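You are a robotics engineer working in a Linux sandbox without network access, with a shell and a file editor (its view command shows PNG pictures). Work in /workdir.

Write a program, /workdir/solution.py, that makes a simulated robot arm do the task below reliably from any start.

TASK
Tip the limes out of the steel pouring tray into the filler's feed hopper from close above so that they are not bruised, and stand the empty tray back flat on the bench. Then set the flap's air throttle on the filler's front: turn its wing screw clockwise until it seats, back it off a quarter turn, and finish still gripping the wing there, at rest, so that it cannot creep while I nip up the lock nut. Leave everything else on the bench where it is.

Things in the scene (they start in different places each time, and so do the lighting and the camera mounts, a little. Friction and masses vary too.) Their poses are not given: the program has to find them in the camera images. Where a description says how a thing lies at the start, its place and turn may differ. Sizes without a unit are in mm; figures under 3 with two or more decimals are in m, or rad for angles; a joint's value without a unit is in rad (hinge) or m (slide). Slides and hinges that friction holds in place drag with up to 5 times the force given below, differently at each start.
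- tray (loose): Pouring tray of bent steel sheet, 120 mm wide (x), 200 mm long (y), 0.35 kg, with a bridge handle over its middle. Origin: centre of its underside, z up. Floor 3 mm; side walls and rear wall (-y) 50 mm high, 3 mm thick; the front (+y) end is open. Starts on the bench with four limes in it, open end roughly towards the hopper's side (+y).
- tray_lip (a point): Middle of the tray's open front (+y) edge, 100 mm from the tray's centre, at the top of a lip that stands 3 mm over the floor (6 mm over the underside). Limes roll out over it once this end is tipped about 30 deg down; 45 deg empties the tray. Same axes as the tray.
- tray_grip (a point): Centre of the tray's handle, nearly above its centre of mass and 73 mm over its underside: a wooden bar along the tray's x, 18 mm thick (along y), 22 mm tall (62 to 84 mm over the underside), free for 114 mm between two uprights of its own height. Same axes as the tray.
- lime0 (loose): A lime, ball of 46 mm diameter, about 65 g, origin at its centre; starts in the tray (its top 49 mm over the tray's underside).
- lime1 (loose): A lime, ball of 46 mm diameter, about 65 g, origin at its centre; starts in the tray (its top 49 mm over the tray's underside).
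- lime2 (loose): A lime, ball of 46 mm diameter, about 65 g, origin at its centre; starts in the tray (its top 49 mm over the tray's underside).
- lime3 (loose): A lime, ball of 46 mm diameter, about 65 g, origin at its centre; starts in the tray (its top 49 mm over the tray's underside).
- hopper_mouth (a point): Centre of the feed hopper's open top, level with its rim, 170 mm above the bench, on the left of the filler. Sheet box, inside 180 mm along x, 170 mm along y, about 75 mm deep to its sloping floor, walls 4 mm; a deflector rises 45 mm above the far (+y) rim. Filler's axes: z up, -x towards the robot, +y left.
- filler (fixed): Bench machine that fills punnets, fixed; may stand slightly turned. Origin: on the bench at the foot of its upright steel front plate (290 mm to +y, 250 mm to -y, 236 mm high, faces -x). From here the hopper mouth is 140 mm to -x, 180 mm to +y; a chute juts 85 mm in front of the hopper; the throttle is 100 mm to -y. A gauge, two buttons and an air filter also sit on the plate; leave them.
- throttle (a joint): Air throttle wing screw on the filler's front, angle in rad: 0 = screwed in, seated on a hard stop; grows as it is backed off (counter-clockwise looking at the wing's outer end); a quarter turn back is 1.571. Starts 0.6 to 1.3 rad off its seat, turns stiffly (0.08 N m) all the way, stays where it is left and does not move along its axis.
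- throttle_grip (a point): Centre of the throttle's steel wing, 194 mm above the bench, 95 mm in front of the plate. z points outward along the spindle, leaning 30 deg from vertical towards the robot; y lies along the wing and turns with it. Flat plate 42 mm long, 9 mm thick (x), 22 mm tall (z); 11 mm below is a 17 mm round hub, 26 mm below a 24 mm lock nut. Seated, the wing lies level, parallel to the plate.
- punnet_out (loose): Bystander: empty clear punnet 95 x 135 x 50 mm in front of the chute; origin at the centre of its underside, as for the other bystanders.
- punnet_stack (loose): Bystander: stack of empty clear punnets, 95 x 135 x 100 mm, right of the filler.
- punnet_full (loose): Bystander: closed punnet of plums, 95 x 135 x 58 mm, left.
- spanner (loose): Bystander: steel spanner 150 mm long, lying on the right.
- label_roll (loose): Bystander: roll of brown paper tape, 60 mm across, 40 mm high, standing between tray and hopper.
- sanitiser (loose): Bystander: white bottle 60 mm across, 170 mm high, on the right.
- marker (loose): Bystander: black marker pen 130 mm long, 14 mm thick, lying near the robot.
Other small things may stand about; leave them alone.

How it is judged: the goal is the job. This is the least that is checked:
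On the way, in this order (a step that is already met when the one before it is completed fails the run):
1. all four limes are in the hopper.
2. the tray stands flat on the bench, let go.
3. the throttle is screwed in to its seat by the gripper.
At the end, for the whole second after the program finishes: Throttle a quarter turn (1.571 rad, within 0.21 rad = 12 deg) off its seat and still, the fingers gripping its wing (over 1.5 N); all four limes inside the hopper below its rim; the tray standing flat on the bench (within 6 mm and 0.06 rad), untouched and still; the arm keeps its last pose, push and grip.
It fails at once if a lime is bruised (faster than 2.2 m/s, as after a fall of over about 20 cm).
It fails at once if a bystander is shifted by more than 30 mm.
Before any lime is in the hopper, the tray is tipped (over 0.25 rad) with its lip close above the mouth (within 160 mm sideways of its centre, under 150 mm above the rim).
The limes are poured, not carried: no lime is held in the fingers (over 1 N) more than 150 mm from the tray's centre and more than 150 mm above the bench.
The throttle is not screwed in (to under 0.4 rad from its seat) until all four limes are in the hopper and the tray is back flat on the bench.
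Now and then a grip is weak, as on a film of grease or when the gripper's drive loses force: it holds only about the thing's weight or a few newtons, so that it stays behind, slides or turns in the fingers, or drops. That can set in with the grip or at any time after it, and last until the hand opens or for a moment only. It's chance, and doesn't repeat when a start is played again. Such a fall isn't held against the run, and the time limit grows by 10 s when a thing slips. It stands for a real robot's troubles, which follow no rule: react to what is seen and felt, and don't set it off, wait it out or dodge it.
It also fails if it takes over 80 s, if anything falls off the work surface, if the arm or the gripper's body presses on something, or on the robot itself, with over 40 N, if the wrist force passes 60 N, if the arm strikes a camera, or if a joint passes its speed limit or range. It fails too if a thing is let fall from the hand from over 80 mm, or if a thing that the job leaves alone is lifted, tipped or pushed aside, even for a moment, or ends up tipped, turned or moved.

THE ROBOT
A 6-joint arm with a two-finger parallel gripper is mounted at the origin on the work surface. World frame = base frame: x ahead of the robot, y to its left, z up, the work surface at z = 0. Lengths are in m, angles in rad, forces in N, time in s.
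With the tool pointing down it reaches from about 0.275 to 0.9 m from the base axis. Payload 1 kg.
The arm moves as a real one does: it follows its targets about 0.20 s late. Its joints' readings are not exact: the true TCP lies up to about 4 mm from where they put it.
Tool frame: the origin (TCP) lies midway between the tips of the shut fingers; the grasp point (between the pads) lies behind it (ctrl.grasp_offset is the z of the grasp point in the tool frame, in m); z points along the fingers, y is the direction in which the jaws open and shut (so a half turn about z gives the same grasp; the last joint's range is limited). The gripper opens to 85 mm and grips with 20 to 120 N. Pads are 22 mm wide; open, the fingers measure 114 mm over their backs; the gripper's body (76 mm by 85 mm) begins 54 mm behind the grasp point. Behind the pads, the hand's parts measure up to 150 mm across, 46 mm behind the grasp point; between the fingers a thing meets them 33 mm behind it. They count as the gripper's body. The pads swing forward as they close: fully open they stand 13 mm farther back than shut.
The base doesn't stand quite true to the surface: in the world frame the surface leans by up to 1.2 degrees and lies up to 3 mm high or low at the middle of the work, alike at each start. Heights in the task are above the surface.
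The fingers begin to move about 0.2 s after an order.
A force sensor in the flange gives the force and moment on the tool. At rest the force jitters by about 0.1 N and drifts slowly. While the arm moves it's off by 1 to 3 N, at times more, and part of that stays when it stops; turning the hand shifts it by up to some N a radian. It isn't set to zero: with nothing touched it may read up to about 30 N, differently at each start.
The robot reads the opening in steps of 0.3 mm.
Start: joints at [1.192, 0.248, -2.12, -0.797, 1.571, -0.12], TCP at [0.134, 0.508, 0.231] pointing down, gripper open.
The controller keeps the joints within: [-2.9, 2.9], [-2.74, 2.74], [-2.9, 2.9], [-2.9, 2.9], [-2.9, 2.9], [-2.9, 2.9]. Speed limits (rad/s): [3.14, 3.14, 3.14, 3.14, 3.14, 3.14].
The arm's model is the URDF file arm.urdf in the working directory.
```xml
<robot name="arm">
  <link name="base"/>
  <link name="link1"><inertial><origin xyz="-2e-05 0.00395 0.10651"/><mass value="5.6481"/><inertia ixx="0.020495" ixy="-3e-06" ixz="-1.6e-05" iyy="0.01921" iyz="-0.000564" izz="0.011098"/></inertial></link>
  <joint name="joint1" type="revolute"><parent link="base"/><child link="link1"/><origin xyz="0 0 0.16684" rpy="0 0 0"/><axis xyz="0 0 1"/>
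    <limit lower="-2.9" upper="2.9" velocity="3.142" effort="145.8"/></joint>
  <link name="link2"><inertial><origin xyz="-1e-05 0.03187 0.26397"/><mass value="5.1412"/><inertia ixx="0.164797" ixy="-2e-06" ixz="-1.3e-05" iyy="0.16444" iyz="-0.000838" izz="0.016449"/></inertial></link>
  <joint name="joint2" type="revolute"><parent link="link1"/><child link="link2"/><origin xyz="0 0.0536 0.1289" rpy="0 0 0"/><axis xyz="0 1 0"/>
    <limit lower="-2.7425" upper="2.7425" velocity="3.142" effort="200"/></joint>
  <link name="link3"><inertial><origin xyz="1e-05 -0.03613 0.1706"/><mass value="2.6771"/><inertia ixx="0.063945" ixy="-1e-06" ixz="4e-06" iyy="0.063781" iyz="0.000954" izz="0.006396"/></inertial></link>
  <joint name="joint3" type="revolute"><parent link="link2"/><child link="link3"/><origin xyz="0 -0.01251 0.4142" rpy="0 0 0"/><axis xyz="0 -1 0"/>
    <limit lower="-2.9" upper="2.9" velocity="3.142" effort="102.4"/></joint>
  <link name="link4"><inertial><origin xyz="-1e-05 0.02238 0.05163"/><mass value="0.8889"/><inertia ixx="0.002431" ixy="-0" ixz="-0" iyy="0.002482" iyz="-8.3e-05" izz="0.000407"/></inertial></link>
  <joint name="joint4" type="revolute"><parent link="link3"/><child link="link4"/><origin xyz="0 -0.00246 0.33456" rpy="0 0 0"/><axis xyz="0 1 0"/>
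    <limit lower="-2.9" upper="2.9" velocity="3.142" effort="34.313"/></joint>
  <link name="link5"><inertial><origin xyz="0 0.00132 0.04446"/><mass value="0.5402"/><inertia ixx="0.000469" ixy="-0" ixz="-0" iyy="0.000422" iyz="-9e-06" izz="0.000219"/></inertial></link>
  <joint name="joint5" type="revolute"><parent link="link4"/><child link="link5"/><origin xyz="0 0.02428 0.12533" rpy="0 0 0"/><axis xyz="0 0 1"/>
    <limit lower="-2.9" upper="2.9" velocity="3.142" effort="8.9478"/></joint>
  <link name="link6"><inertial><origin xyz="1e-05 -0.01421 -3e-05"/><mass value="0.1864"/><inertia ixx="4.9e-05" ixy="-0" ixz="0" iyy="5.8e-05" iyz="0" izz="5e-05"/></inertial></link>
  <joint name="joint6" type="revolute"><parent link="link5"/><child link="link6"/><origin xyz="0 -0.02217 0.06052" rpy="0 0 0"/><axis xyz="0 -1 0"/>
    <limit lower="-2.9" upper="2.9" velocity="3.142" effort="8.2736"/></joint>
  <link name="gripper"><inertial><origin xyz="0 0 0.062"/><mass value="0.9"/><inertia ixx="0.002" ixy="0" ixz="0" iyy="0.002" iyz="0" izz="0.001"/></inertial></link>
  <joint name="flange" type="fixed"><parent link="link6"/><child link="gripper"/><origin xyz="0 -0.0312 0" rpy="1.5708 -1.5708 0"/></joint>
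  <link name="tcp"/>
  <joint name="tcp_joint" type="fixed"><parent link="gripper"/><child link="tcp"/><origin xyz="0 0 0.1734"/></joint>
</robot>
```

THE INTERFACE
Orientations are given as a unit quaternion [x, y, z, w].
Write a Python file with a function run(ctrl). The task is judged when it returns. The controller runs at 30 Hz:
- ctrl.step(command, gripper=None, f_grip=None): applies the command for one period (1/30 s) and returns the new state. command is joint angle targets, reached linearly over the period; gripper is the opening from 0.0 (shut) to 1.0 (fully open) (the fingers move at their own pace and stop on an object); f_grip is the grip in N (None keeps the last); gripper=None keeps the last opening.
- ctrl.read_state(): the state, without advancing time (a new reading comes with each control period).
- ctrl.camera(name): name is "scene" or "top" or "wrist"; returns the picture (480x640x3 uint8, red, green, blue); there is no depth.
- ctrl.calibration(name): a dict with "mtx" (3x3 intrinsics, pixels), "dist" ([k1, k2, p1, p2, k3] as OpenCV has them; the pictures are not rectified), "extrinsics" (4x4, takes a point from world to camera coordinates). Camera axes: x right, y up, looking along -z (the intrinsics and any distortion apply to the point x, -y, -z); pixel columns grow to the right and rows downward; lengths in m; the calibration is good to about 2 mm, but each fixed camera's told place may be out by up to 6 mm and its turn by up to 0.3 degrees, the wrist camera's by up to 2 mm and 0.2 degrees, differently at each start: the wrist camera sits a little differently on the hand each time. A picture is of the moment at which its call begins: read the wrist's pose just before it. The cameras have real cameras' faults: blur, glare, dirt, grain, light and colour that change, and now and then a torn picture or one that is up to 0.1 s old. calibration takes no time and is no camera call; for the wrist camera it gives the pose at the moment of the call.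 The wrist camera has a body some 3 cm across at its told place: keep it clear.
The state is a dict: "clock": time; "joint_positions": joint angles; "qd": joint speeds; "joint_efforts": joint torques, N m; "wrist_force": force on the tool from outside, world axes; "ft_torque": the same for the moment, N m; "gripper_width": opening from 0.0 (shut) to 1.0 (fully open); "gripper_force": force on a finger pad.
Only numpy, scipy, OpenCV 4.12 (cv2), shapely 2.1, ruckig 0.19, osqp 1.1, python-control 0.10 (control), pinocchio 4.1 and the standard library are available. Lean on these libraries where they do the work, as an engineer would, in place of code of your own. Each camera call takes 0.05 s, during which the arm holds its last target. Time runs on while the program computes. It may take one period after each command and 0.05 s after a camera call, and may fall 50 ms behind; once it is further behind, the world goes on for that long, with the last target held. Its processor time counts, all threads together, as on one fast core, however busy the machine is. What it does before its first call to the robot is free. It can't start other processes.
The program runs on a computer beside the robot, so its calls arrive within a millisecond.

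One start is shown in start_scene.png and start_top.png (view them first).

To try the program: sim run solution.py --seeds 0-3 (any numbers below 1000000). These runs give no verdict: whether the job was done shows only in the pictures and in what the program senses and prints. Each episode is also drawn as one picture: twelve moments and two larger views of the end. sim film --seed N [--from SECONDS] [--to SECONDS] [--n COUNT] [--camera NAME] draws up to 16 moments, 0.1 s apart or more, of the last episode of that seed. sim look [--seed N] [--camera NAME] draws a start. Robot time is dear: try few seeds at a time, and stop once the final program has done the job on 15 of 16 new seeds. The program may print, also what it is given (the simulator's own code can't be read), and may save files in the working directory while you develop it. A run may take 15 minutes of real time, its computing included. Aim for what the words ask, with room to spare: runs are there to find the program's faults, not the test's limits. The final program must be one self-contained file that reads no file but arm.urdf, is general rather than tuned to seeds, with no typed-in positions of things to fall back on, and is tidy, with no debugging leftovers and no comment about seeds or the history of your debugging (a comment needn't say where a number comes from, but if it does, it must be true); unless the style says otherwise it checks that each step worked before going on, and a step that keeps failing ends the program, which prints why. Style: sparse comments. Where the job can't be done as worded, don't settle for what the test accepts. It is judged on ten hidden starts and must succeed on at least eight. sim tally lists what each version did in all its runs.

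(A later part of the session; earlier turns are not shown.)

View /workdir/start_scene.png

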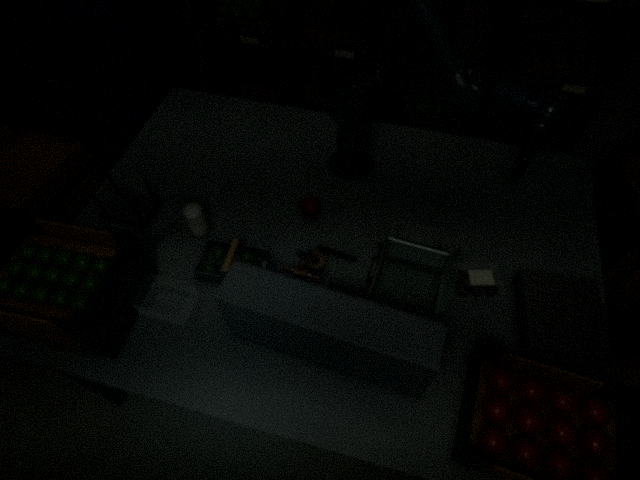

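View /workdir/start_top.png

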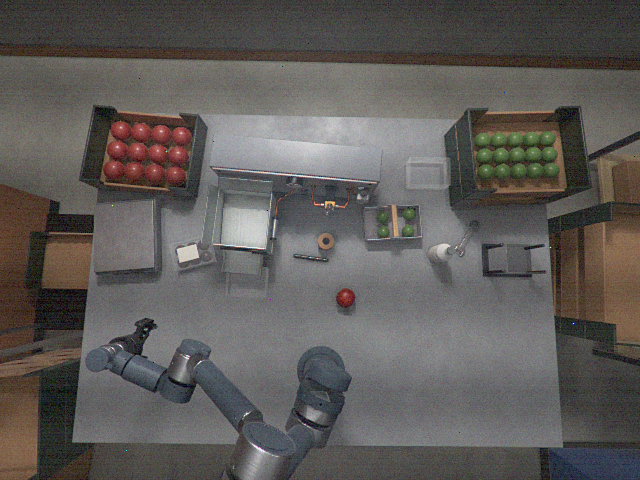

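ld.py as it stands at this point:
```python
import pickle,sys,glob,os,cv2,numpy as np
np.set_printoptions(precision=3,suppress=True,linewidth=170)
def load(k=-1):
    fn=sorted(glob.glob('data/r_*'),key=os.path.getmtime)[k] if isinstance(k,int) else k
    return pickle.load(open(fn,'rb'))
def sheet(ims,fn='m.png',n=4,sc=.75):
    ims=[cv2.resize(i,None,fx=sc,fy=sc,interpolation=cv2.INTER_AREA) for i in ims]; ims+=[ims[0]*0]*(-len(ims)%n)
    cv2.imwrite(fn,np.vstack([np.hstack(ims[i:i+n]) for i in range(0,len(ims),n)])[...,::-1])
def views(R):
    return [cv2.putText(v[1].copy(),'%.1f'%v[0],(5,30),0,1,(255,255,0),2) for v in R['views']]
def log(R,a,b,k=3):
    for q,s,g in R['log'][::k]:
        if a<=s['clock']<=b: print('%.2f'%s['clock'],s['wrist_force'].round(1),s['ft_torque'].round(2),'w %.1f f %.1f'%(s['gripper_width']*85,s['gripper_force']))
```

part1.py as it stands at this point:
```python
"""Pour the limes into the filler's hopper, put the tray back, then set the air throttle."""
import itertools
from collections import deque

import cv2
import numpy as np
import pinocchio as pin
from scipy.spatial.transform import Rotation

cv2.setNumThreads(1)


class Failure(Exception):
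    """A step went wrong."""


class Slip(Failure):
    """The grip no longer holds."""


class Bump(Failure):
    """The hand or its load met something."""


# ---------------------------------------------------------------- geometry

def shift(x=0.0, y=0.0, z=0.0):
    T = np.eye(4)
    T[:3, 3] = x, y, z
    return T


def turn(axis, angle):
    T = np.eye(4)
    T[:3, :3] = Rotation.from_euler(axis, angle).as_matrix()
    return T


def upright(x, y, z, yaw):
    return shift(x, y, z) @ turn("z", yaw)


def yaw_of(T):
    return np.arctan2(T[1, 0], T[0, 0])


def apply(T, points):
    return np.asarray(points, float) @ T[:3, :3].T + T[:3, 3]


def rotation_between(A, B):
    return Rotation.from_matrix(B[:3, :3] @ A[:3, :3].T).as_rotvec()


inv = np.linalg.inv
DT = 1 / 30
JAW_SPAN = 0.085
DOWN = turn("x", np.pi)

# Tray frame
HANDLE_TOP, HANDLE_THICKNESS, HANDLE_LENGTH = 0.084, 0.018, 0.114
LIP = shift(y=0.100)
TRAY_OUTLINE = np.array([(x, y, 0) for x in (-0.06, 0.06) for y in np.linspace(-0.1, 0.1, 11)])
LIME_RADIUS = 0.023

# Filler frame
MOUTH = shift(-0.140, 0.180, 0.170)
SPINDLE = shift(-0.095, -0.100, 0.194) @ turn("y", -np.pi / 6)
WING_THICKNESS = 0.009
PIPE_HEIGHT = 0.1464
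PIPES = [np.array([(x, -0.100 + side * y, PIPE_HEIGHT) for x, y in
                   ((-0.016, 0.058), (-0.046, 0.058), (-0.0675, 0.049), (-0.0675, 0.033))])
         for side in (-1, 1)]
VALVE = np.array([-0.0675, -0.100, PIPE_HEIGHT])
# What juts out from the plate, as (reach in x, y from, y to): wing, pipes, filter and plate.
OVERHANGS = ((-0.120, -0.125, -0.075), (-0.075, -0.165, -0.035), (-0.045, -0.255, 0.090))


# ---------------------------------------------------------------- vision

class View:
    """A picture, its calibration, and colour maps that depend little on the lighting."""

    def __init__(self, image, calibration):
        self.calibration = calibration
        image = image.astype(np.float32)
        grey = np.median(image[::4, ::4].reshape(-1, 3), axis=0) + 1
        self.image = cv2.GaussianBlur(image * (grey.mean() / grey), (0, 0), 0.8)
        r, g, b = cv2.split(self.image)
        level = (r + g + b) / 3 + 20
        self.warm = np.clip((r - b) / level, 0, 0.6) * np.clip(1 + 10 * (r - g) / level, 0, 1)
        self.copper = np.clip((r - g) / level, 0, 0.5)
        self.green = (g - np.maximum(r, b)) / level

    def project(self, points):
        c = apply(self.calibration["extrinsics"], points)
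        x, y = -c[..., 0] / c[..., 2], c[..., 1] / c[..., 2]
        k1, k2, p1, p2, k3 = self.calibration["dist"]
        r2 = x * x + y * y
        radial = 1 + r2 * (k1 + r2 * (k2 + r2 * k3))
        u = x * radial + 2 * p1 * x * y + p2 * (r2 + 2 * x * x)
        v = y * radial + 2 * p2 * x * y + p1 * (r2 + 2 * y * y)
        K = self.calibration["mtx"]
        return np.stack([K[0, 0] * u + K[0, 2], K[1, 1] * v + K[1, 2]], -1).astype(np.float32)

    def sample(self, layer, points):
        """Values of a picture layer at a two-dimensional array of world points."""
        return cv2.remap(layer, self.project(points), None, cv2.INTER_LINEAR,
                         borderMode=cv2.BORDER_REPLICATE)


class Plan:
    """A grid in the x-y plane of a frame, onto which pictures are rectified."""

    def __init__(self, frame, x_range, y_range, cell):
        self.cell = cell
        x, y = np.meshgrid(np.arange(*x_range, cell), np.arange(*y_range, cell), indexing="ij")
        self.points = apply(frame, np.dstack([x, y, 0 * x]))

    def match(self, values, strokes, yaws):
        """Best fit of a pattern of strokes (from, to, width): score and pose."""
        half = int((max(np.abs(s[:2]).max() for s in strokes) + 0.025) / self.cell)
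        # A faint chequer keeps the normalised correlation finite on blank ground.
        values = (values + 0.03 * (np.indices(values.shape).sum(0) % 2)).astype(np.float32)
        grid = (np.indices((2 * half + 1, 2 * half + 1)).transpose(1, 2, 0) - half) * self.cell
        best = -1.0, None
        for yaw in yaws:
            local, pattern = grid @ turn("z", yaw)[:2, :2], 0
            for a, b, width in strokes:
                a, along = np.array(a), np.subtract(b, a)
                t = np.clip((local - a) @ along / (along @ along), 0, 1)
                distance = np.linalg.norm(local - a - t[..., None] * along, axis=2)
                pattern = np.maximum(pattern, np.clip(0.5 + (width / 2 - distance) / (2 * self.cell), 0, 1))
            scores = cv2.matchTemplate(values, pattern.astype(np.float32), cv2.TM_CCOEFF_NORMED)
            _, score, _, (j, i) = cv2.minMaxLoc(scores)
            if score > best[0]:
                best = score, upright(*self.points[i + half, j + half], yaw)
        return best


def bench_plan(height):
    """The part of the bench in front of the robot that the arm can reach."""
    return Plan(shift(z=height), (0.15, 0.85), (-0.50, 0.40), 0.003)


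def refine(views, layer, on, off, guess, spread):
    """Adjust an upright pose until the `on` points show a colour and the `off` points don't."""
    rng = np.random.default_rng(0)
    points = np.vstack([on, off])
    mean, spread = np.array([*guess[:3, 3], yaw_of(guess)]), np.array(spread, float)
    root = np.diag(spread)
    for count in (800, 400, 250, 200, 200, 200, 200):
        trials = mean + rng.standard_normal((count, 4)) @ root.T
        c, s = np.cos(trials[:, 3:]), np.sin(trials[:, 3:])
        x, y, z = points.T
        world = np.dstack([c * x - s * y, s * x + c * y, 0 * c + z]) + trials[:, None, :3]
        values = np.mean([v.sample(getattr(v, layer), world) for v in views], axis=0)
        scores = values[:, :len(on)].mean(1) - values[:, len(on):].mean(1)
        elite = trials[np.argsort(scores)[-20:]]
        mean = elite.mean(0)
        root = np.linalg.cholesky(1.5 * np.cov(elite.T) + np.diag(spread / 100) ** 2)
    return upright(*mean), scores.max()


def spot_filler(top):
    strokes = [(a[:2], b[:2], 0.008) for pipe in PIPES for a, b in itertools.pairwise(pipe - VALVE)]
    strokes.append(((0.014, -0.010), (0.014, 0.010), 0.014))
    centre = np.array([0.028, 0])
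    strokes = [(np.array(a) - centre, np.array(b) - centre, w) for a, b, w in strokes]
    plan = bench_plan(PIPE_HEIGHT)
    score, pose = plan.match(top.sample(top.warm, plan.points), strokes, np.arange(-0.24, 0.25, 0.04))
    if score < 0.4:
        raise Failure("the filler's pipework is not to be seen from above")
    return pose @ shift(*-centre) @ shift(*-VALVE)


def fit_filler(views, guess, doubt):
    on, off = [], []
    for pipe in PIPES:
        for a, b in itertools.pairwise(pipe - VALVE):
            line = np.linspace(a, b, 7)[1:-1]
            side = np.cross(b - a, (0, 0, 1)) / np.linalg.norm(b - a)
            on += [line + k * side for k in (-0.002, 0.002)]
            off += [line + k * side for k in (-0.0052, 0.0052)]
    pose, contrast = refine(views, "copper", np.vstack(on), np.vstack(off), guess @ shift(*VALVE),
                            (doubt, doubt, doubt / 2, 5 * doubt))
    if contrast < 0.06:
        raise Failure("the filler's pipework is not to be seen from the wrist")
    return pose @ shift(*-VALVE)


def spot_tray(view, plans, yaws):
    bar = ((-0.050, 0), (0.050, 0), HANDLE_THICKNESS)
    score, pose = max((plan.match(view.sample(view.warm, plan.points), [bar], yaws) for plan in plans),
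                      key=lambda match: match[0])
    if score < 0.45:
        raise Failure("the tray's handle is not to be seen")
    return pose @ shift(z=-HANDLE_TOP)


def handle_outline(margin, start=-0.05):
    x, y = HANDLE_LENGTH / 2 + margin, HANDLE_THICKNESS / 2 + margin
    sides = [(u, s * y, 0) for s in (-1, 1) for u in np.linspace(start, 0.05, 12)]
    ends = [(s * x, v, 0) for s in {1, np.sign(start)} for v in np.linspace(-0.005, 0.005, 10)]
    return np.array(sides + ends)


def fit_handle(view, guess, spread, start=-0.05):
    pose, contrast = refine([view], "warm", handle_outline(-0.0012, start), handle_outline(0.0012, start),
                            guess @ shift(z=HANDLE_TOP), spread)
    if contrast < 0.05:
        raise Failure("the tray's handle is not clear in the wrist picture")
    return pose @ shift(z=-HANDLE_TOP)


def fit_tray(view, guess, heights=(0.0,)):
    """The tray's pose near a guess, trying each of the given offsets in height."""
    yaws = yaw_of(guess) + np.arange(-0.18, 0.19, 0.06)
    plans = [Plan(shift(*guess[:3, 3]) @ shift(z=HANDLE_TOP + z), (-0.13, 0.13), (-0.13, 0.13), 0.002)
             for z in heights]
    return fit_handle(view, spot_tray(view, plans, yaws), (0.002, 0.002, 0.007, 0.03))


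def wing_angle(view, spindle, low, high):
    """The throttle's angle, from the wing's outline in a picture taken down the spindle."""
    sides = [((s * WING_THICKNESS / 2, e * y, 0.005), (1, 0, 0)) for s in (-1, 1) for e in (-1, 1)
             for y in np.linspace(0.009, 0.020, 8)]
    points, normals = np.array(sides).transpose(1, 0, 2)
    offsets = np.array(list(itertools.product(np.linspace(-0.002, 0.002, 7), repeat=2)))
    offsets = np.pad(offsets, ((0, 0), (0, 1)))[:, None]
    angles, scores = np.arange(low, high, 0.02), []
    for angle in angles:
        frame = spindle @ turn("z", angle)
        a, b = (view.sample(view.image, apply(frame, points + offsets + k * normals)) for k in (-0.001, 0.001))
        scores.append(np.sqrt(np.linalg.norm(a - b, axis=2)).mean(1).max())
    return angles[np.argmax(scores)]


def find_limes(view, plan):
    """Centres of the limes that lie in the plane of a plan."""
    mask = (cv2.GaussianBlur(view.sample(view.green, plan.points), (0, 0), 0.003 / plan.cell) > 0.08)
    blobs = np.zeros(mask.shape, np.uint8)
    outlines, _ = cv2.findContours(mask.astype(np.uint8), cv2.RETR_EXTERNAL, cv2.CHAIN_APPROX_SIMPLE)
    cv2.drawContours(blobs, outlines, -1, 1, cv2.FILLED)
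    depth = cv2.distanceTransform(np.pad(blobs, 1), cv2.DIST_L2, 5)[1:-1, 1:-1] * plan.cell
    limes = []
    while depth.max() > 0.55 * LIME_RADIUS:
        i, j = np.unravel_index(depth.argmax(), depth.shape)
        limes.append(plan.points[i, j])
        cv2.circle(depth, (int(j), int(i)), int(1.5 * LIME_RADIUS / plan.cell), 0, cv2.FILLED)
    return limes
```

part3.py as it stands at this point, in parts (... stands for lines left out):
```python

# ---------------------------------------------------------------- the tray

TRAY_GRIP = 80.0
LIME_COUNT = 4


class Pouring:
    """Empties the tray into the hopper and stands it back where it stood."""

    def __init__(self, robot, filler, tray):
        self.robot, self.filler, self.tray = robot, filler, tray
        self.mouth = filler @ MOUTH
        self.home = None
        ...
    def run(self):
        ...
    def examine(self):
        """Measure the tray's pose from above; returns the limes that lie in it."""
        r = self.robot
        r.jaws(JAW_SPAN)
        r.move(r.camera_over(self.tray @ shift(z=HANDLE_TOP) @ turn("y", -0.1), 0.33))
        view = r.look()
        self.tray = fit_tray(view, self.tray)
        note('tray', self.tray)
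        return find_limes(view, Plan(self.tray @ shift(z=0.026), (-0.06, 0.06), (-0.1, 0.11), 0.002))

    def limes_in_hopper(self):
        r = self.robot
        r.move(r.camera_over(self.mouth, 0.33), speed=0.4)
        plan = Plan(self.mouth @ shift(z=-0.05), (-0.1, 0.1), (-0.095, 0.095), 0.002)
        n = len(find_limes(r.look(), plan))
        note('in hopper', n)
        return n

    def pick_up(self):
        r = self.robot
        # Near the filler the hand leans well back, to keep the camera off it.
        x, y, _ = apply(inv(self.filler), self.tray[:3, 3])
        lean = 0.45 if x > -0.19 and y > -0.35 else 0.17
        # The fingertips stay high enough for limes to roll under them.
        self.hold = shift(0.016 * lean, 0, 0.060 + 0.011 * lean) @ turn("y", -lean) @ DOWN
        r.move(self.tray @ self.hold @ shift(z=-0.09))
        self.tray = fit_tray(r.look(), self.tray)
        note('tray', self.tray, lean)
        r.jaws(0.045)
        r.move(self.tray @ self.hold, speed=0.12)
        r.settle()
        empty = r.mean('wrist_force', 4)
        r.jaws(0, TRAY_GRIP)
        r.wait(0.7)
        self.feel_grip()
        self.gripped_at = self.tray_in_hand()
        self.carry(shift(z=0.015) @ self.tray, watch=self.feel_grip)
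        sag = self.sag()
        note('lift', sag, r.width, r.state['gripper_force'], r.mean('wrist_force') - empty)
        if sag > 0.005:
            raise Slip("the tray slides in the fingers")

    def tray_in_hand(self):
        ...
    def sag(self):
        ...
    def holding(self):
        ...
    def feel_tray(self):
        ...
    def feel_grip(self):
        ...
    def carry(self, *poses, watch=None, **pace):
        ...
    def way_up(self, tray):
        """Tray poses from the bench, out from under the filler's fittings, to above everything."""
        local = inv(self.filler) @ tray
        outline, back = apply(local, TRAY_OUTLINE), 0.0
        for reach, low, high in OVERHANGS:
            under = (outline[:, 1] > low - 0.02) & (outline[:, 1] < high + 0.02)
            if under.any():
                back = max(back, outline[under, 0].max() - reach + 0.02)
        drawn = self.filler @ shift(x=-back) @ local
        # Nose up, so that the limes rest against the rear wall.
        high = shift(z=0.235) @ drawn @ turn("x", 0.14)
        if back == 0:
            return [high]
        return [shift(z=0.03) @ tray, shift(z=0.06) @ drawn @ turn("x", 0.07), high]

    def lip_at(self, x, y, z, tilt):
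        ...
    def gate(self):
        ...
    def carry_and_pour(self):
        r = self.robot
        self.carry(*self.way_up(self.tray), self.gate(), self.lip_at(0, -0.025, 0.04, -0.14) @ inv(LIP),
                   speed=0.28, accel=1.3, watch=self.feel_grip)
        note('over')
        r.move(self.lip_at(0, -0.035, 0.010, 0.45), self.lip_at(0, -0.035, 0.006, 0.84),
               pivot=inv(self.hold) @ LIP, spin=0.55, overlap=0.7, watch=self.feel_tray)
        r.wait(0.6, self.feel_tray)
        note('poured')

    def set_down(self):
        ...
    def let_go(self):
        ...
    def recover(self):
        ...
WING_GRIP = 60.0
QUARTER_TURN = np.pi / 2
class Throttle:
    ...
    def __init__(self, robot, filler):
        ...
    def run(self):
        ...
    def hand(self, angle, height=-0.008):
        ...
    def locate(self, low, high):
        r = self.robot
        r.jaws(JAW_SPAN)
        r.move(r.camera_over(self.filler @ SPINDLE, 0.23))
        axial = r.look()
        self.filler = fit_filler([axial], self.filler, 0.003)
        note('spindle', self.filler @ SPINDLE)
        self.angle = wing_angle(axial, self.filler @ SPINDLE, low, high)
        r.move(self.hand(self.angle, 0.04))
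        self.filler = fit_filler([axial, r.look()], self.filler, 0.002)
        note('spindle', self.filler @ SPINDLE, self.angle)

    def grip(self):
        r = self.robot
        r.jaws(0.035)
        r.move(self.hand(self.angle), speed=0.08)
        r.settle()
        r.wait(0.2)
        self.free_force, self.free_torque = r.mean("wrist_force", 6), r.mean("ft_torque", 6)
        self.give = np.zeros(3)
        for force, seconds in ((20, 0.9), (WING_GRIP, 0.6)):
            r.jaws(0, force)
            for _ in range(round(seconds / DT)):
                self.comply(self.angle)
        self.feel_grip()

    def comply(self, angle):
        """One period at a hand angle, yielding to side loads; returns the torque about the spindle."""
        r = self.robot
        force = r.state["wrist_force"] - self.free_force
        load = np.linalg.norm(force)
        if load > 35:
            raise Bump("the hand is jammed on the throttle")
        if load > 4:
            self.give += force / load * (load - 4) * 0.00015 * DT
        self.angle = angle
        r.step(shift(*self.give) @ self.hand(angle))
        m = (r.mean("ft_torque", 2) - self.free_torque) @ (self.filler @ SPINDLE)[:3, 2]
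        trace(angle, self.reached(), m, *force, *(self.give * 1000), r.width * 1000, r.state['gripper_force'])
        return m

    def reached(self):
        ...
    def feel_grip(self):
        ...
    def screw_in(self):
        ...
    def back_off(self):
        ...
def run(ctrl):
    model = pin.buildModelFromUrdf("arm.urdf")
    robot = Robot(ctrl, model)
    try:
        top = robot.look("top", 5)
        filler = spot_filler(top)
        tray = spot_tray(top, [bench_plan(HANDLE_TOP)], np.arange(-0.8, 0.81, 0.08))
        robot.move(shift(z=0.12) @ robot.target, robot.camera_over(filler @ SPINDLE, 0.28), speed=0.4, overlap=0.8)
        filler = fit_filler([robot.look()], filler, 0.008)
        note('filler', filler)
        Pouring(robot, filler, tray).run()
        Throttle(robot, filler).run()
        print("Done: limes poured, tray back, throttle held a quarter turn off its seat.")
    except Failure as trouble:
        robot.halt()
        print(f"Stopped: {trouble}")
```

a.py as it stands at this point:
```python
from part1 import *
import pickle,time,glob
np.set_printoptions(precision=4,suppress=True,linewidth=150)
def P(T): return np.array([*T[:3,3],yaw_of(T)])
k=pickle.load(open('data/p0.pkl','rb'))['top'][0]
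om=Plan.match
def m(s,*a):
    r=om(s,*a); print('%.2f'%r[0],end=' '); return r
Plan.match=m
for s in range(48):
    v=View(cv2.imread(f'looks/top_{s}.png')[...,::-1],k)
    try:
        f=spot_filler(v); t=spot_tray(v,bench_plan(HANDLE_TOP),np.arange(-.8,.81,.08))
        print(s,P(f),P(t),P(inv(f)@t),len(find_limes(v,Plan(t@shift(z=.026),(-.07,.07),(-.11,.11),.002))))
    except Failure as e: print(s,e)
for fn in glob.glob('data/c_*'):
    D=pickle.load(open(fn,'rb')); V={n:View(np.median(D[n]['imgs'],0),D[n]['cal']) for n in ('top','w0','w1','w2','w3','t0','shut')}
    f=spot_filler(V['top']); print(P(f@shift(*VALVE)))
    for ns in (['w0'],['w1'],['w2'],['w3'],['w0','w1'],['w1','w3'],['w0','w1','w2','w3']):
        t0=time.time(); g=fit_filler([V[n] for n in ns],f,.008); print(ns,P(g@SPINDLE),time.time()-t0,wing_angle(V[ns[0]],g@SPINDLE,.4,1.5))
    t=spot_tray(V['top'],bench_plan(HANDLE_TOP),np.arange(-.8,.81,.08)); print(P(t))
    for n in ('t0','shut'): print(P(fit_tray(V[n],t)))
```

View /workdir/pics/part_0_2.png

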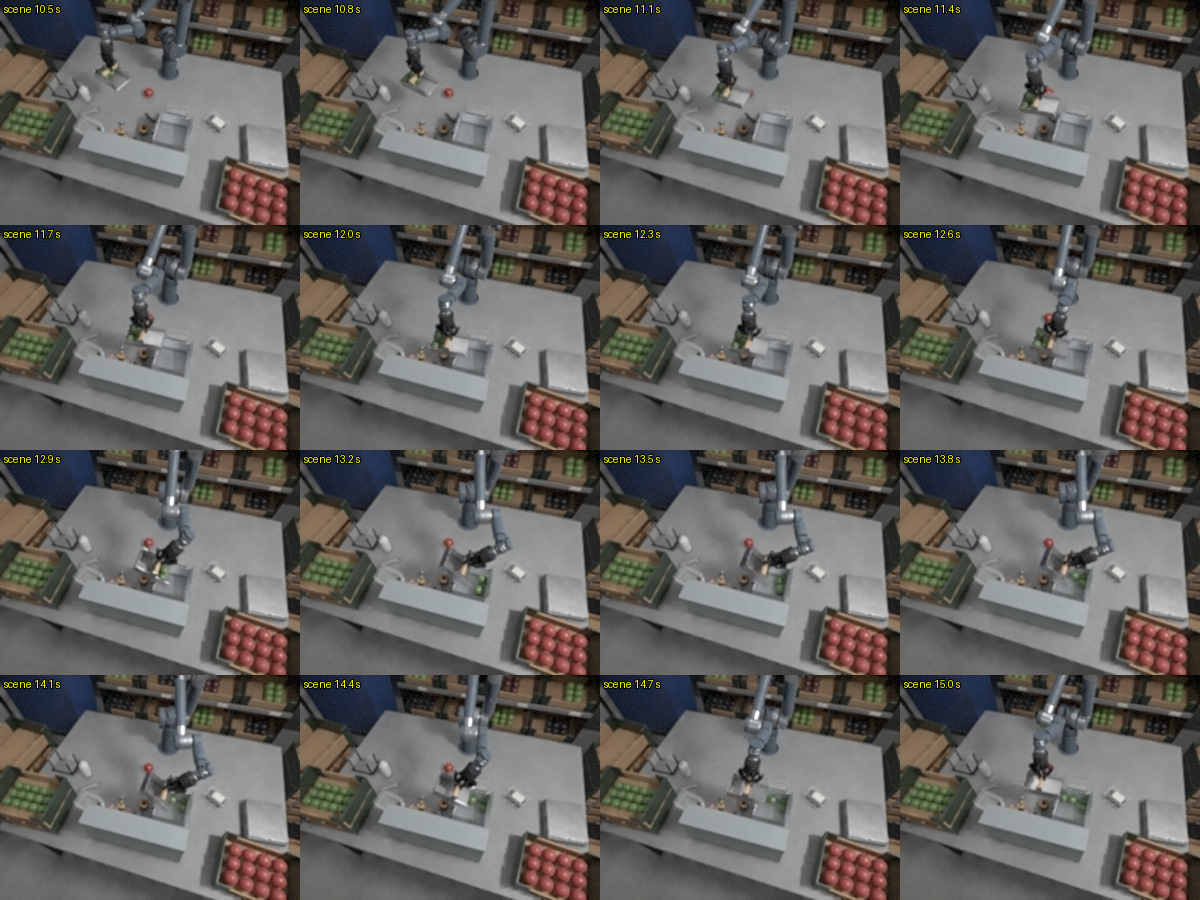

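```bash
cd /workdir; python3 -c "
from ld import *
R=load(); V=R['views']; a,b=V[5][1],V[6][1]
e=lambda i:cv2.Canny(cv2.GaussianBlur(i,(0,0),1.2),15,35)
c=np.dstack([e(a),e(b),e(b)])
sheet([a,b,c],n=3,sc=1)
log(load(-2),1.3,3,1)"
```

View /workdir/m.png

View /workdir/pics/film_6_1.png

```text
1.30 [ -1.  -11.1  -3.1] [-0.1   0.16 -0.12] w 84.9 f 0.0
1.33 [  0.2 -11.8  -4. ] [-0.12  0.18 -0.14] w 84.9 f 0.0
1.37 [ -0.2 -11.1  -3.8] [-0.12  0.21 -0.13] w 84.9 f 0.0
1.40 [ -0.4 -11.9  -5.9] [-0.14  0.23 -0.15] w 84.9 f 0.0
1.43 [  0.4 -10.7  -6.9] [-0.15  0.24 -0.13] w 84.9 f 0.0
1.47 [ -0.8 -11.5  -6.5] [-0.16  0.26 -0.16] w 84.9 f 0.0
1.50 [ -2.4 -12.3  -6.3] [-0.14  0.3  -0.14] w 84.9 f 0.0
1.53 [ -2.7 -11.7  -5.4] [-0.19  0.27 -0.15] w 84.9 f 0.0
1.57 [ -3.1 -12.3  -6.9] [-0.17  0.32 -0.15] w 84.9 f 0.0
1.60 [ -3.9 -11.7  -7.1] [-0.17  0.32 -0.18] w 84.9 f 0.0
1.63 [ -3.1 -13.8  -7. ] [-0.29  0.26 -0.23] w 84.9 f 0.0
1.67 [ -4.1 -13.3  -7.7] [-0.26  0.34 -0.22] w 84.9 f 0.0
1.70 [ -4.3 -15.5  -8.4] [-0.29  0.39 -0.24] w 84.9 f 0.0
```

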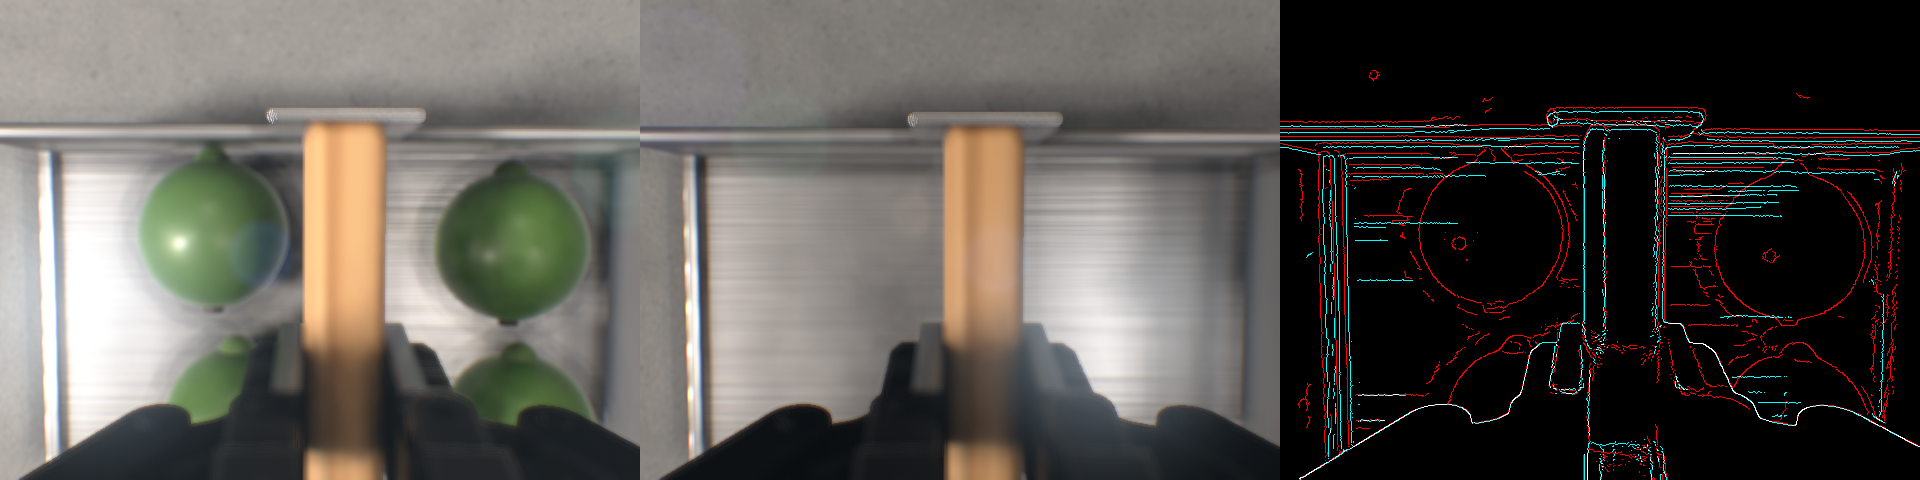

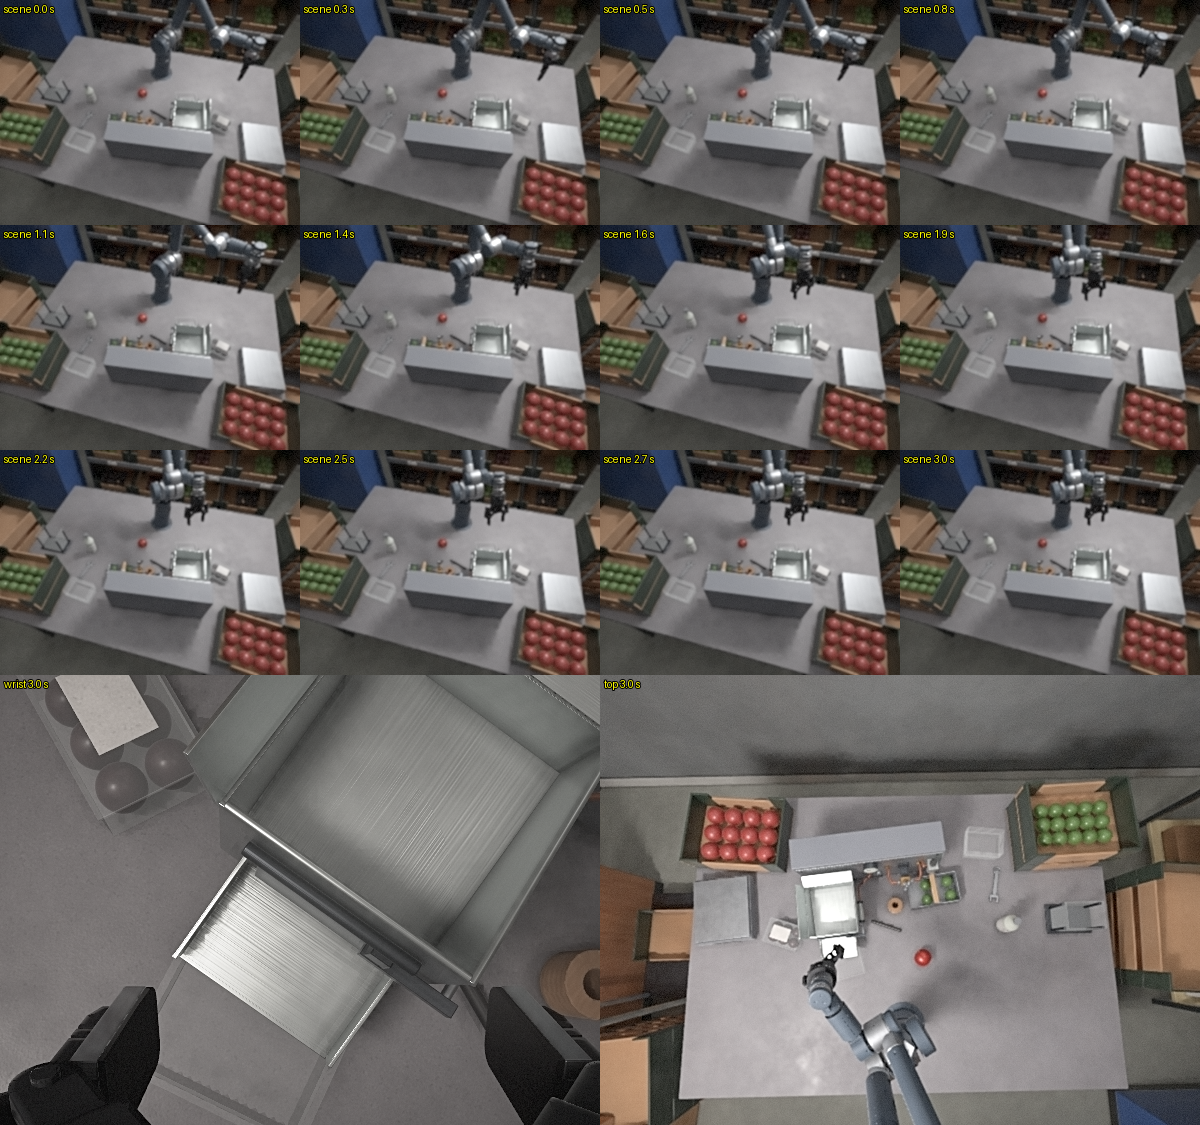

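```bash
cd /workdir; python3 - <<'E'
s=open('part1.py').read()
s=s.replace('''        self.copper =''','''        self.wood = (r - b) / (grey.mean() + 20)
        self.copper =''')
s=s.replace('refine([view], "warm", handle','refine([view], "wood", handle')
a=s.index('def wing_angle'); b=s.index('def find_limes')
s=s[:a]+'''def wing_angle(views, spindle, low, high):
    """The throttle's angle, from the edges of the wing's two flat sides."""
    points = np.array([(s * WING_THICKNESS / 2, e * y, 0.005) for s in (-1, 1) for e in (-1, 1)
                       for y in np.linspace(0.009, 0.020, 8)])
    points = points + np.array([[(x, 0, 0)] for x in np.linspace(-0.003, 0.003, 11)])

    def edge_strength(view, angle):
        frame = spindle @ turn("z", angle)
        a, b = (view.sample(view.image, apply(frame @ shift(x=k), points)) for k in (-0.001, 0.001))
        return np.sqrt(np.linalg.norm(a - b, axis=2)).mean(1).max()

    return max(np.arange(low, high, 0.02), key=lambda angle: sum(edge_strength(v, angle) for v in views))


'''+s[b:]
s=s.replace('''# What juts out from the plate, as (reach in x, y from, y to): wing, pipes, filter and plate.
OVERHANGS = ((-0.120, -0.125, -0.075), (-0.075, -0.165, -0.035), (-0.045, -0.255, 0.090))''',
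'''# What juts out above the bench, as (reach in x, y from, y to, top): wing, pipes, filter, plate.
OVERHANGS = ((-0.120, -0.125, -0.075, 0.215), (-0.075, -0.165, -0.035, 0.150),
             (-0.045, -0.235, 0.090, 0.230), (-0.005, -0.255, 0.290, 0.240))''')
open('part1.py','w').write(s)

s=open('part3.py').read()
s=s.replace('''@ turn("y", -0.1), 0.33))''',''', 0.33))''').replace("HANDLE_TOP) , 0.33","HANDLE_TOP), 0.33")
a=s.index('        # Near the filler the hand'); b=s.index('        r.move(self.tray @ self.hold @ shift(z=-0.09))')
s=s[:a]+'        self.hold = self.choose_hold()\n'+s[b:]
s=s.replace("note('tray', self.tray, lean)","note('tray', self.tray, self.hold[0, 2])")
s=s.replace('''    def pick_up(self):''','''    def choose_hold(self):
        """The least backward lean of the hand that keeps it and its camera off the filler."""
        camera = self.robot.camera_mount[:3, 3]
        hand = [camera + (0.02, y, z) for y in (-0.02, 0.02) for z in (-0.02, 0.02)]
        hand += [(0.04, y, z) for y in (-0.07, -0.035, 0, 0.035, 0.07) for z in (-0.06, -0.09, -0.12)]
        for lean, along in ((0.17, 0), (0.3, 0), (0.45, 0), (0.55, 0), (0.55, -0.012)):
            # The fingertips stay high enough for limes to roll under them.
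            hold = shift(along + 0.016 * lean, 0, 0.060 + 0.011 * lean) @ turn("y", -lean) @ DOWN
            if intrusion(apply(inv(self.filler) @ self.tray @ hold, hand), 0.02) == 0:
                break
        return hold

    def pick_up(self):''')
a=s.index('        outline, back = apply'); b=s.index('        drawn = ')
s=s[:a]+'        back = intrusion(apply(local, TRAY_OUTLINE), 0.018)\n'+s[b:]
s=s.replace('''class Pouring:''','''def intrusion(points, margin):
    """How far points in the filler's frame must draw back to be clear of its fittings."""
    x, y, z = points.T
    depths = [x[(y > low - margin) & (y < high + margin) & (z < top + margin)] - reach + margin
              for reach, low, high, top in OVERHANGS]
    return np.concatenate(depths).max(initial=0.0)


class Pouring:''')
s=s.replace('''        r.move(self.lip_at(0, -0.035, 0.010, 0.45), self.lip_at(0, -0.035, 0.006, 0.84),
               pivot=inv(self.hold) @ LIP, spin=0.55, overlap=0.7, watch=self.feel_tray)
        r.wait(0.6, self.feel_tray)
''','''        # The limes run down to the lip at a slight tilt; the steep tilt only clears out the last.
        for y, z, tilt, spin, pause in ((-0.030, 0.012, 0.33, 0.5, 0.3), (-0.035, 0.006, 0.84, 0.4, 0.5)):
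            r.move(self.lip_at(0, y, z, tilt), pivot=inv(self.hold) @ LIP, spin=spin, watch=self.feel_tray)
            r.wait(pause, self.feel_tray)
''')
s=s.replace("empty = r.mean('wrist_force', 4)",'empty = r.mean("wrist_force", 4)[2]')
s=s.replace('''        note('lift', sag, r.width, r.state['gripper_force'], r.mean('wrist_force') - empty)
        if sag > 0.005:''','''        note('lift', sag, r.width, r.state['gripper_force'], empty - r.mean("wrist_force")[2])
        if sag > 0.006 or empty - r.mean("wrist_force")[2] < 1.8:''')
a=s.index('        r.move(r.camera_over(self.filler @ SPINDLE, 0.23))'); b=s.index('    def grip(self)')
s=s[:a]+'''        views = []
        for angle in (QUARTER_TURN, None):
            r.move(self.hand(angle or self.angle, 0.04))
            views.append(r.look())
            self.filler = fit_filler(views, self.filler, 0.003)
            self.angle = wing_angle(views, self.filler @ SPINDLE, low, high)
            note('spindle', self.filler @ SPINDLE, self.angle)

'''+s[b:]
s=s.replace("0.00015 * DT","0.0003 * DT")
s=s.replace('''robot.move(shift(z=0.12) @ robot.target, robot.camera_over(filler @ SPINDLE, 0.28), speed=0.4, overlap=0.8)''',
'''robot.move(shift(z=0.12) @ robot.target, robot.camera_over(filler @ MOUTH, 0.33),
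                   robot.camera_over(filler @ shift(*VALVE) @ turn("y", -0.1), 0.32), speed=0.4, overlap=0.7)''')
open('part3.py','w').write(s)
E
cat > a.py <<'E'
exec(open('part1.py').read()+open('part2.py').read()+open('part3.py').read())
from ld import *
note=lambda *a:0
def P(T): return np.array([*T[:3,3],yaw_of(T)])
np.set_printoptions(precision=4)
for k in (-3,-1):
    R=load(k); V=[View(v[1],v[2]) for v in R['views']]
    t=upright(.35,-.301,0,-.478)
    for i in (2,3): print(P(fit_tray(V[i],t)))
    mount=np.array([[0.0008,0.9646,0.2635,0.0654],[1,-0.0005,-0.0012,-0.0068],[-0.001,0.2635,-0.9646,-0.1417],[0,0,0,1]])
    hold=shift(0.016*.17,0,0.060+0.011*.17)@turn("y",-.17)@DOWN
    for i in (4,5,6)[:2 if k==-3 else 3]:
        hand=inv(V[i].calibration['extrinsics'])@inv(mount); e=hand@inv(hold); e=upright(*e[:3,3],yaw_of(e))
        print('  ',P(inv(e)@fit_handle(V[i],e,(0.003,0.001,0.008,0.01),.025)))
# kinematic sweep
k=pickle.load(open('data/p0.pkl','rb'))['top'][0]
model=pin.buildModelFromUrdf('arm.urdf')
class Fake:
    grasp_offset=-.0187
    def __init__(s): s.q=np.array([1.192,0.248,-2.12,-0.797,1.571,-0.12]); s.Q=[]
    def read_state(s): return dict(joint_positions=s.q,wrist_force=np.zeros(3),gripper_width=.2,gripper_force=80,clock=0)
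    def step(s,q,**k): s.q=q; s.Q.append(q); return s.read_state()
    def calibration(s,n):
        d=model.createData(); pin.framesForwardKinematics(model,d,s.q); return dict(extrinsics=inv(d.oMf[model.getFrameId('tcp')].homogeneous@mount))
for s in range(48):
    v=View(cv2.imread(f'looks/top_{s}.png')[...,::-1],k)
    f=spot_filler(v); t=spot_tray(v,[bench_plan(HANDLE_TOP)],np.arange(-.8,.81,.08))
    c=Fake(); r=Robot(c,model); p=Pouring(r,f,t); th=Throttle(r,f); out=[]
    def mark(): out.append(np.min(np.array(c.Q)[:,2])); c.Q.clear()
    try:
        r.move(shift(z=0.12)@r.target,r.camera_over(f@MOUTH,0.33),r.camera_over(f@shift(*VALVE)@turn("y",-0.1),0.32),speed=.4,overlap=.7); mark()
        r.move(r.camera_over(t@shift(z=HANDLE_TOP),.33)); mark(); p.hold=p.choose_hold()
        r.move(t@p.hold@shift(z=-.09)); r.move(t@p.hold); mark(); p.carry_and_pour(); mark()
        r.move(th.hand(1.57,.04)); r.move(th.hand(0,.04)); mark()
    except Failure as e: print(e)
    print(s,np.round(out,2),'lean %.2f'%np.arcsin(p.hold[0,2]),'%.3f'%p.hold[0,3],'back %.3f'%intrusion(apply(inv(f)@t,TRAY_OUTLINE),.018),P(f).round(2),P(t).round(2))
E
python3 a.py
```

```text
[ 0.35   -0.3008 -0.0066 -0.4822]
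[ 0.3499 -0.3011 -0.0038 -0.4774]
   [ 0.0013  0.0001 -0.0029 -0.0123]
   [ 0.0012  0.     -0.0274 -0.009 ]
[ 0.35   -0.3007 -0.006  -0.4787]
[ 0.3498 -0.3011 -0.004  -0.4764]
   [ 0.0007  0.     -0.0057 -0.0125]
   [ 0.001   0.0001 -0.0052 -0.0092]
   [ 0.0008 -0.0002 -0.0141 -0.011 ]
0 [-2.29 -2.29 -2.34 -2.4  -2.48] lean 0.30 0.005 back 0.036 [ 0.65 -0.02 -0.   -0.16] [ 0.5  -0.23  0.    0.32]
1 [-2.42 -2.4  -2.62 -2.75 -2.65] lean 0.55 -0.003 back 0.097 [0.59 0.09 0.   0.12] [ 0.51 -0.12 -0.    0.16]
2 [-2.16 -2.58 -2.62 -2.59 -2.24] lean 0.17 0.003 back 0.000 [ 0.71 -0.02  0.    0.  ] [ 0.34 -0.28  0.   -0.48]
3 [-2.12 -2.48 -2.53 -2.49 -2.22] lean 0.17 0.003 back 0.000 [ 0.73  0.05  0.   -0.04] [ 0.35 -0.31  0.   -0.32]
4 [-2.33 -2.4  -2.51 -2.57 -2.52] lean 0.30 0.005 back 0.048 [ 0.64  0.11  0.   -0.08] [ 0.5  -0.14  0.   -0.24]
5 [-2.33 -2.43 -2.44 -2.39 -2.53] lean 0.17 0.003 back 0.000 [ 0.63  0.05  0.   -0.04] [ 0.42 -0.28  0.   -0.4 ]
6 [-2.14 -2.47 -2.52 -2.49 -2.32] lean 0.17 0.003 back 0.000 [ 0.7   0.12  0.   -0.08] [ 0.44 -0.18  0.    0.08]
7 [-2.14 -2.25 -2.26 -2.24 -2.32] lean 0.17 0.003 back 0.000 [ 0.71  0.11  0.   -0.12] [ 0.5  -0.22  0.    0.4 ]
8 [-2.25 -2.37 -2.39 -2.35 -2.43] lean 0.17 0.003 back 0.000 [0.66 0.06 0.   0.  ] [ 0.46 -0.24  0.   -0.24]
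9 [-2.27 -2.36 -2.42 -2.4  -2.46] lean 0.17 0.003 back 0.000 [0.64 0.13 0.   0.08] [ 0.48 -0.14  0.    0.4 ]
10 [-2.39 -2.39 -2.19 -2.39 -2.6 ] lean 0.17 0.003 back 0.001 [0.6  0.12 0.   0.04] [ 0.53 -0.24  0.   -0.  ]
11 [-2.52 -2.59 -2.55 -2.52 -2.75] lean 0.17 0.003 back 0.000 [ 0.57  0.13  0.   -0.2 ] [ 0.38 -0.27  0.   -0.72]
12 [-2.21 -2.3  -2.38 -2.36 -2.39] lean 0.17 0.003 back 0.000 [ 0.68  0.03  0.   -0.04] [ 0.47 -0.18  0.    0.48]
13 [-2.43 -2.45 -2.43 -2.43 -2.65] lean 0.17 0.003 back 0.000 [0.58 0.09 0.   0.04] [ 0.44 -0.24  0.   -0.16]
14 [-2.12 -2.07 -2.03 -2.09 -2.21] lean 0.17 0.003 back 0.000 [0.72 0.07 0.   0.08] [ 0.55 -0.29  0.    0.24]
15 [-2.23 -2.15 -2.13 -2.2  -2.35] lean 0.17 0.003 back 0.047 [ 0.68 -0.01  0.    0.04] [ 0.54 -0.26  0.    0.08]
16 [-2.54 -2.54 -2.33 -2.51 -2.79] lean 0.17 0.003 back 0.000 [ 0.55  0.11  0.   -0.04] [ 0.44 -0.29  0.   -0.  ]
17 [-2.35 -2.47 -2.47 -2.43 -2.55] lean 0.17 0.003 back 0.000 [ 0.63  0.03  0.   -0.08] [ 0.36 -0.33  0.   -0.4 ]
18 [-2.18 -2.29 -2.3  -2.25 -2.22] lean 0.17 0.003 back 0.003 [ 0.72 -0.01  0.    0.08] [ 0.52 -0.2   0.   -0.16]
19 [-2.19 -2.37 -2.33 -2.3  -2.37] lean 0.17 0.003 back 0.000 [ 0.69  0.13 -0.   -0.16] [ 0.43 -0.32  0.   -0.08]
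20 [-2.38 -2.42 -2.39 -2.37 -2.58] lean 0.17 0.003 back 0.000 [ 0.62  0.12  0.   -0.08] [ 0.47 -0.19  0.    0.08]
21 [-2.32 -2.32 -2.18 -2.32 -2.52] lean 0.17 0.003 back 0.005 [ 0.64  0.1   0.   -0.04] [ 0.53 -0.23  0.    0.24]
22 [-2.15 -2.4  -2.44 -2.41 -2.33] lean 0.17 0.003 back 0.000 [0.7  0.09 0.   0.  ] [ 0.46 -0.18 -0.    0.16]
23 [-2.12 -2.11 -2.1  -2.11 -2.25] lean 0.17 0.003 back 0.000 [ 0.73  0.03  0.   -0.08] [ 0.55 -0.24  0.    0.32]
24 [-2.15 -2.23 -2.24 -2.2  -2.32] lean 0.17 0.003 back 0.000 [ 0.7   0.02  0.   -0.04] [ 0.5  -0.26  0.   -0.08]
25 [-2.28 -2.36 -2.37 -2.33 -2.47] lean 0.17 0.003 back 0.005 [ 0.65  0.12  0.   -0.04] [ 0.5  -0.17  0.   -0.24]
26 [-2.28 -2.38 -2.37 -2.32 -2.47] lean 0.17 0.003 back 0.000 [0.65 0.11 0.   0.  ] [ 0.46 -0.27  0.   -0.32]
27 [-2.14 -2.17 -2.05 -2.16 -2.32] lean 0.17 0.003 back 0.000 [ 0.7   0.11  0.   -0.08] [ 0.56 -0.3   0.   -0.64]
28 [-2.19 -2.42 -2.44 -2.4  -2.31] lean 0.17 0.003 back 0.000 [0.69 0.06 0.   0.12] [ 0.47 -0.16  0.   -0.  ]
29 [-2.25 -2.25 -2.29 -2.37 -2.44] lean 0.30 0.005 back 0.025 [ 0.66  0.07  0.   -0.04] [ 0.54 -0.19 -0.    0.16]
30 [-2.23 -2.34 -2.35 -2.3  -2.41] lean 0.17 0.003 back 0.000 [0.67 0.05 0.   0.  ] [ 0.48 -0.23  0.   -0.32]
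31 [-2.2  -2.5  -2.56 -2.53 -2.39] lean 0.17 0.003 back 0.000 [ 0.68  0.04  0.   -0.08] [ 0.4  -0.21  0.   -0.  ]
32 [-2.21 -2.46 -2.49 -2.46 -2.37] lean 0.17 0.003 back 0.000 [0.67 0.11 0.   0.12] [ 0.47 -0.09 -0.    0.16]
33 [-2.23 -2.23 -2.39 -2.44 -2.41] lean 0.45 0.007 back 0.034 [ 0.68  0.05  0.   -0.12] [ 0.55 -0.19  0.    0.08]
34 [-2.18 -2.24 -2.24 -2.2  -2.36] lean 0.17 0.003 back 0.010 [ 0.69  0.1   0.   -0.08] [ 0.54 -0.2   0.   -0.24]
35 [-2.3  -2.19 -2.12 -2.27 -2.42] lean 0.17 0.003 back 0.000 [0.65 0.03 0.   0.16] [ 0.51 -0.28  0.    0.48]
36 [-2.25 -2.35 -2.58 -2.56 -2.44] lean 0.45 0.007 back 0.036 [ 0.67  0.05  0.   -0.08] [ 0.5  -0.09  0.    0.4 ]
37 [-2.2  -2.33 -2.33 -2.28 -2.38] lean 0.17 0.003 back 0.000 [0.67 0.09 0.   0.04] [ 0.45 -0.3   0.   -0.32]
38 [-2.23 -2.24 -2.36 -2.46 -2.42] lean 0.45 0.007 back 0.038 [ 0.67  0.08  0.   -0.04] [ 0.56 -0.22  0.   -0.24]
39 [-2.44 -2.52 -2.54 -2.5  -2.67] lean 0.17 0.003 back 0.002 [ 0.59  0.05  0.   -0.04] [ 0.41 -0.24  0.   -0.64]
40 [-2.18 -2.32 -2.37 -2.34 -2.31] lean 0.17 0.003 back 0.000 [0.69 0.05 0.   0.08] [ 0.42 -0.29  0.    0.08]
41 [-2.16 -2.17 -2.13 -2.17 -2.31] lean 0.17 0.003 back 0.000 [0.69 0.06 0.   0.08] [ 0.52 -0.31  0.   -0.32]
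42 [-2.12 -2.4  -2.44 -2.41 -2.26] lean 0.17 0.003 back 0.000 [0.72 0.04 0.   0.  ] [ 0.47 -0.15 -0.    0.16]
43 [-2.12 -2.48 -2.54 -2.51 -2.3 ] lean 0.17 0.003 back 0.000 [ 0.71  0.11  0.   -0.04] [ 0.4  -0.23  0.   -0.  ]
a pose is out of the arm's reach
44 [-2.4  -2.52] lean 0.55 -0.003 back 0.061 [0.59 0.1  0.   0.12] [ 0.47 -0.05  0.   -0.  ]
45 [-2.22 -2.51 -2.54 -2.51 -2.38] lean 0.17 0.003 back 0.000 [0.67 0.07 0.   0.08] [ 0.43 -0.19  0.   -0.16]
46 [-2.33 -2.36 -2.33 -2.34 -2.53] lean 0.17 0.003 back 0.000 [0.63 0.08 0.   0.  ] [ 0.47 -0.25  0.    0.08]
47 [-2.17 -2.28 -2.24 -2.22 -2.35] lean 0.17 0.003 back 0.000 [ 0.7   0.1   0.   -0.08] [ 0.45 -0.32  0.    0.24]
```

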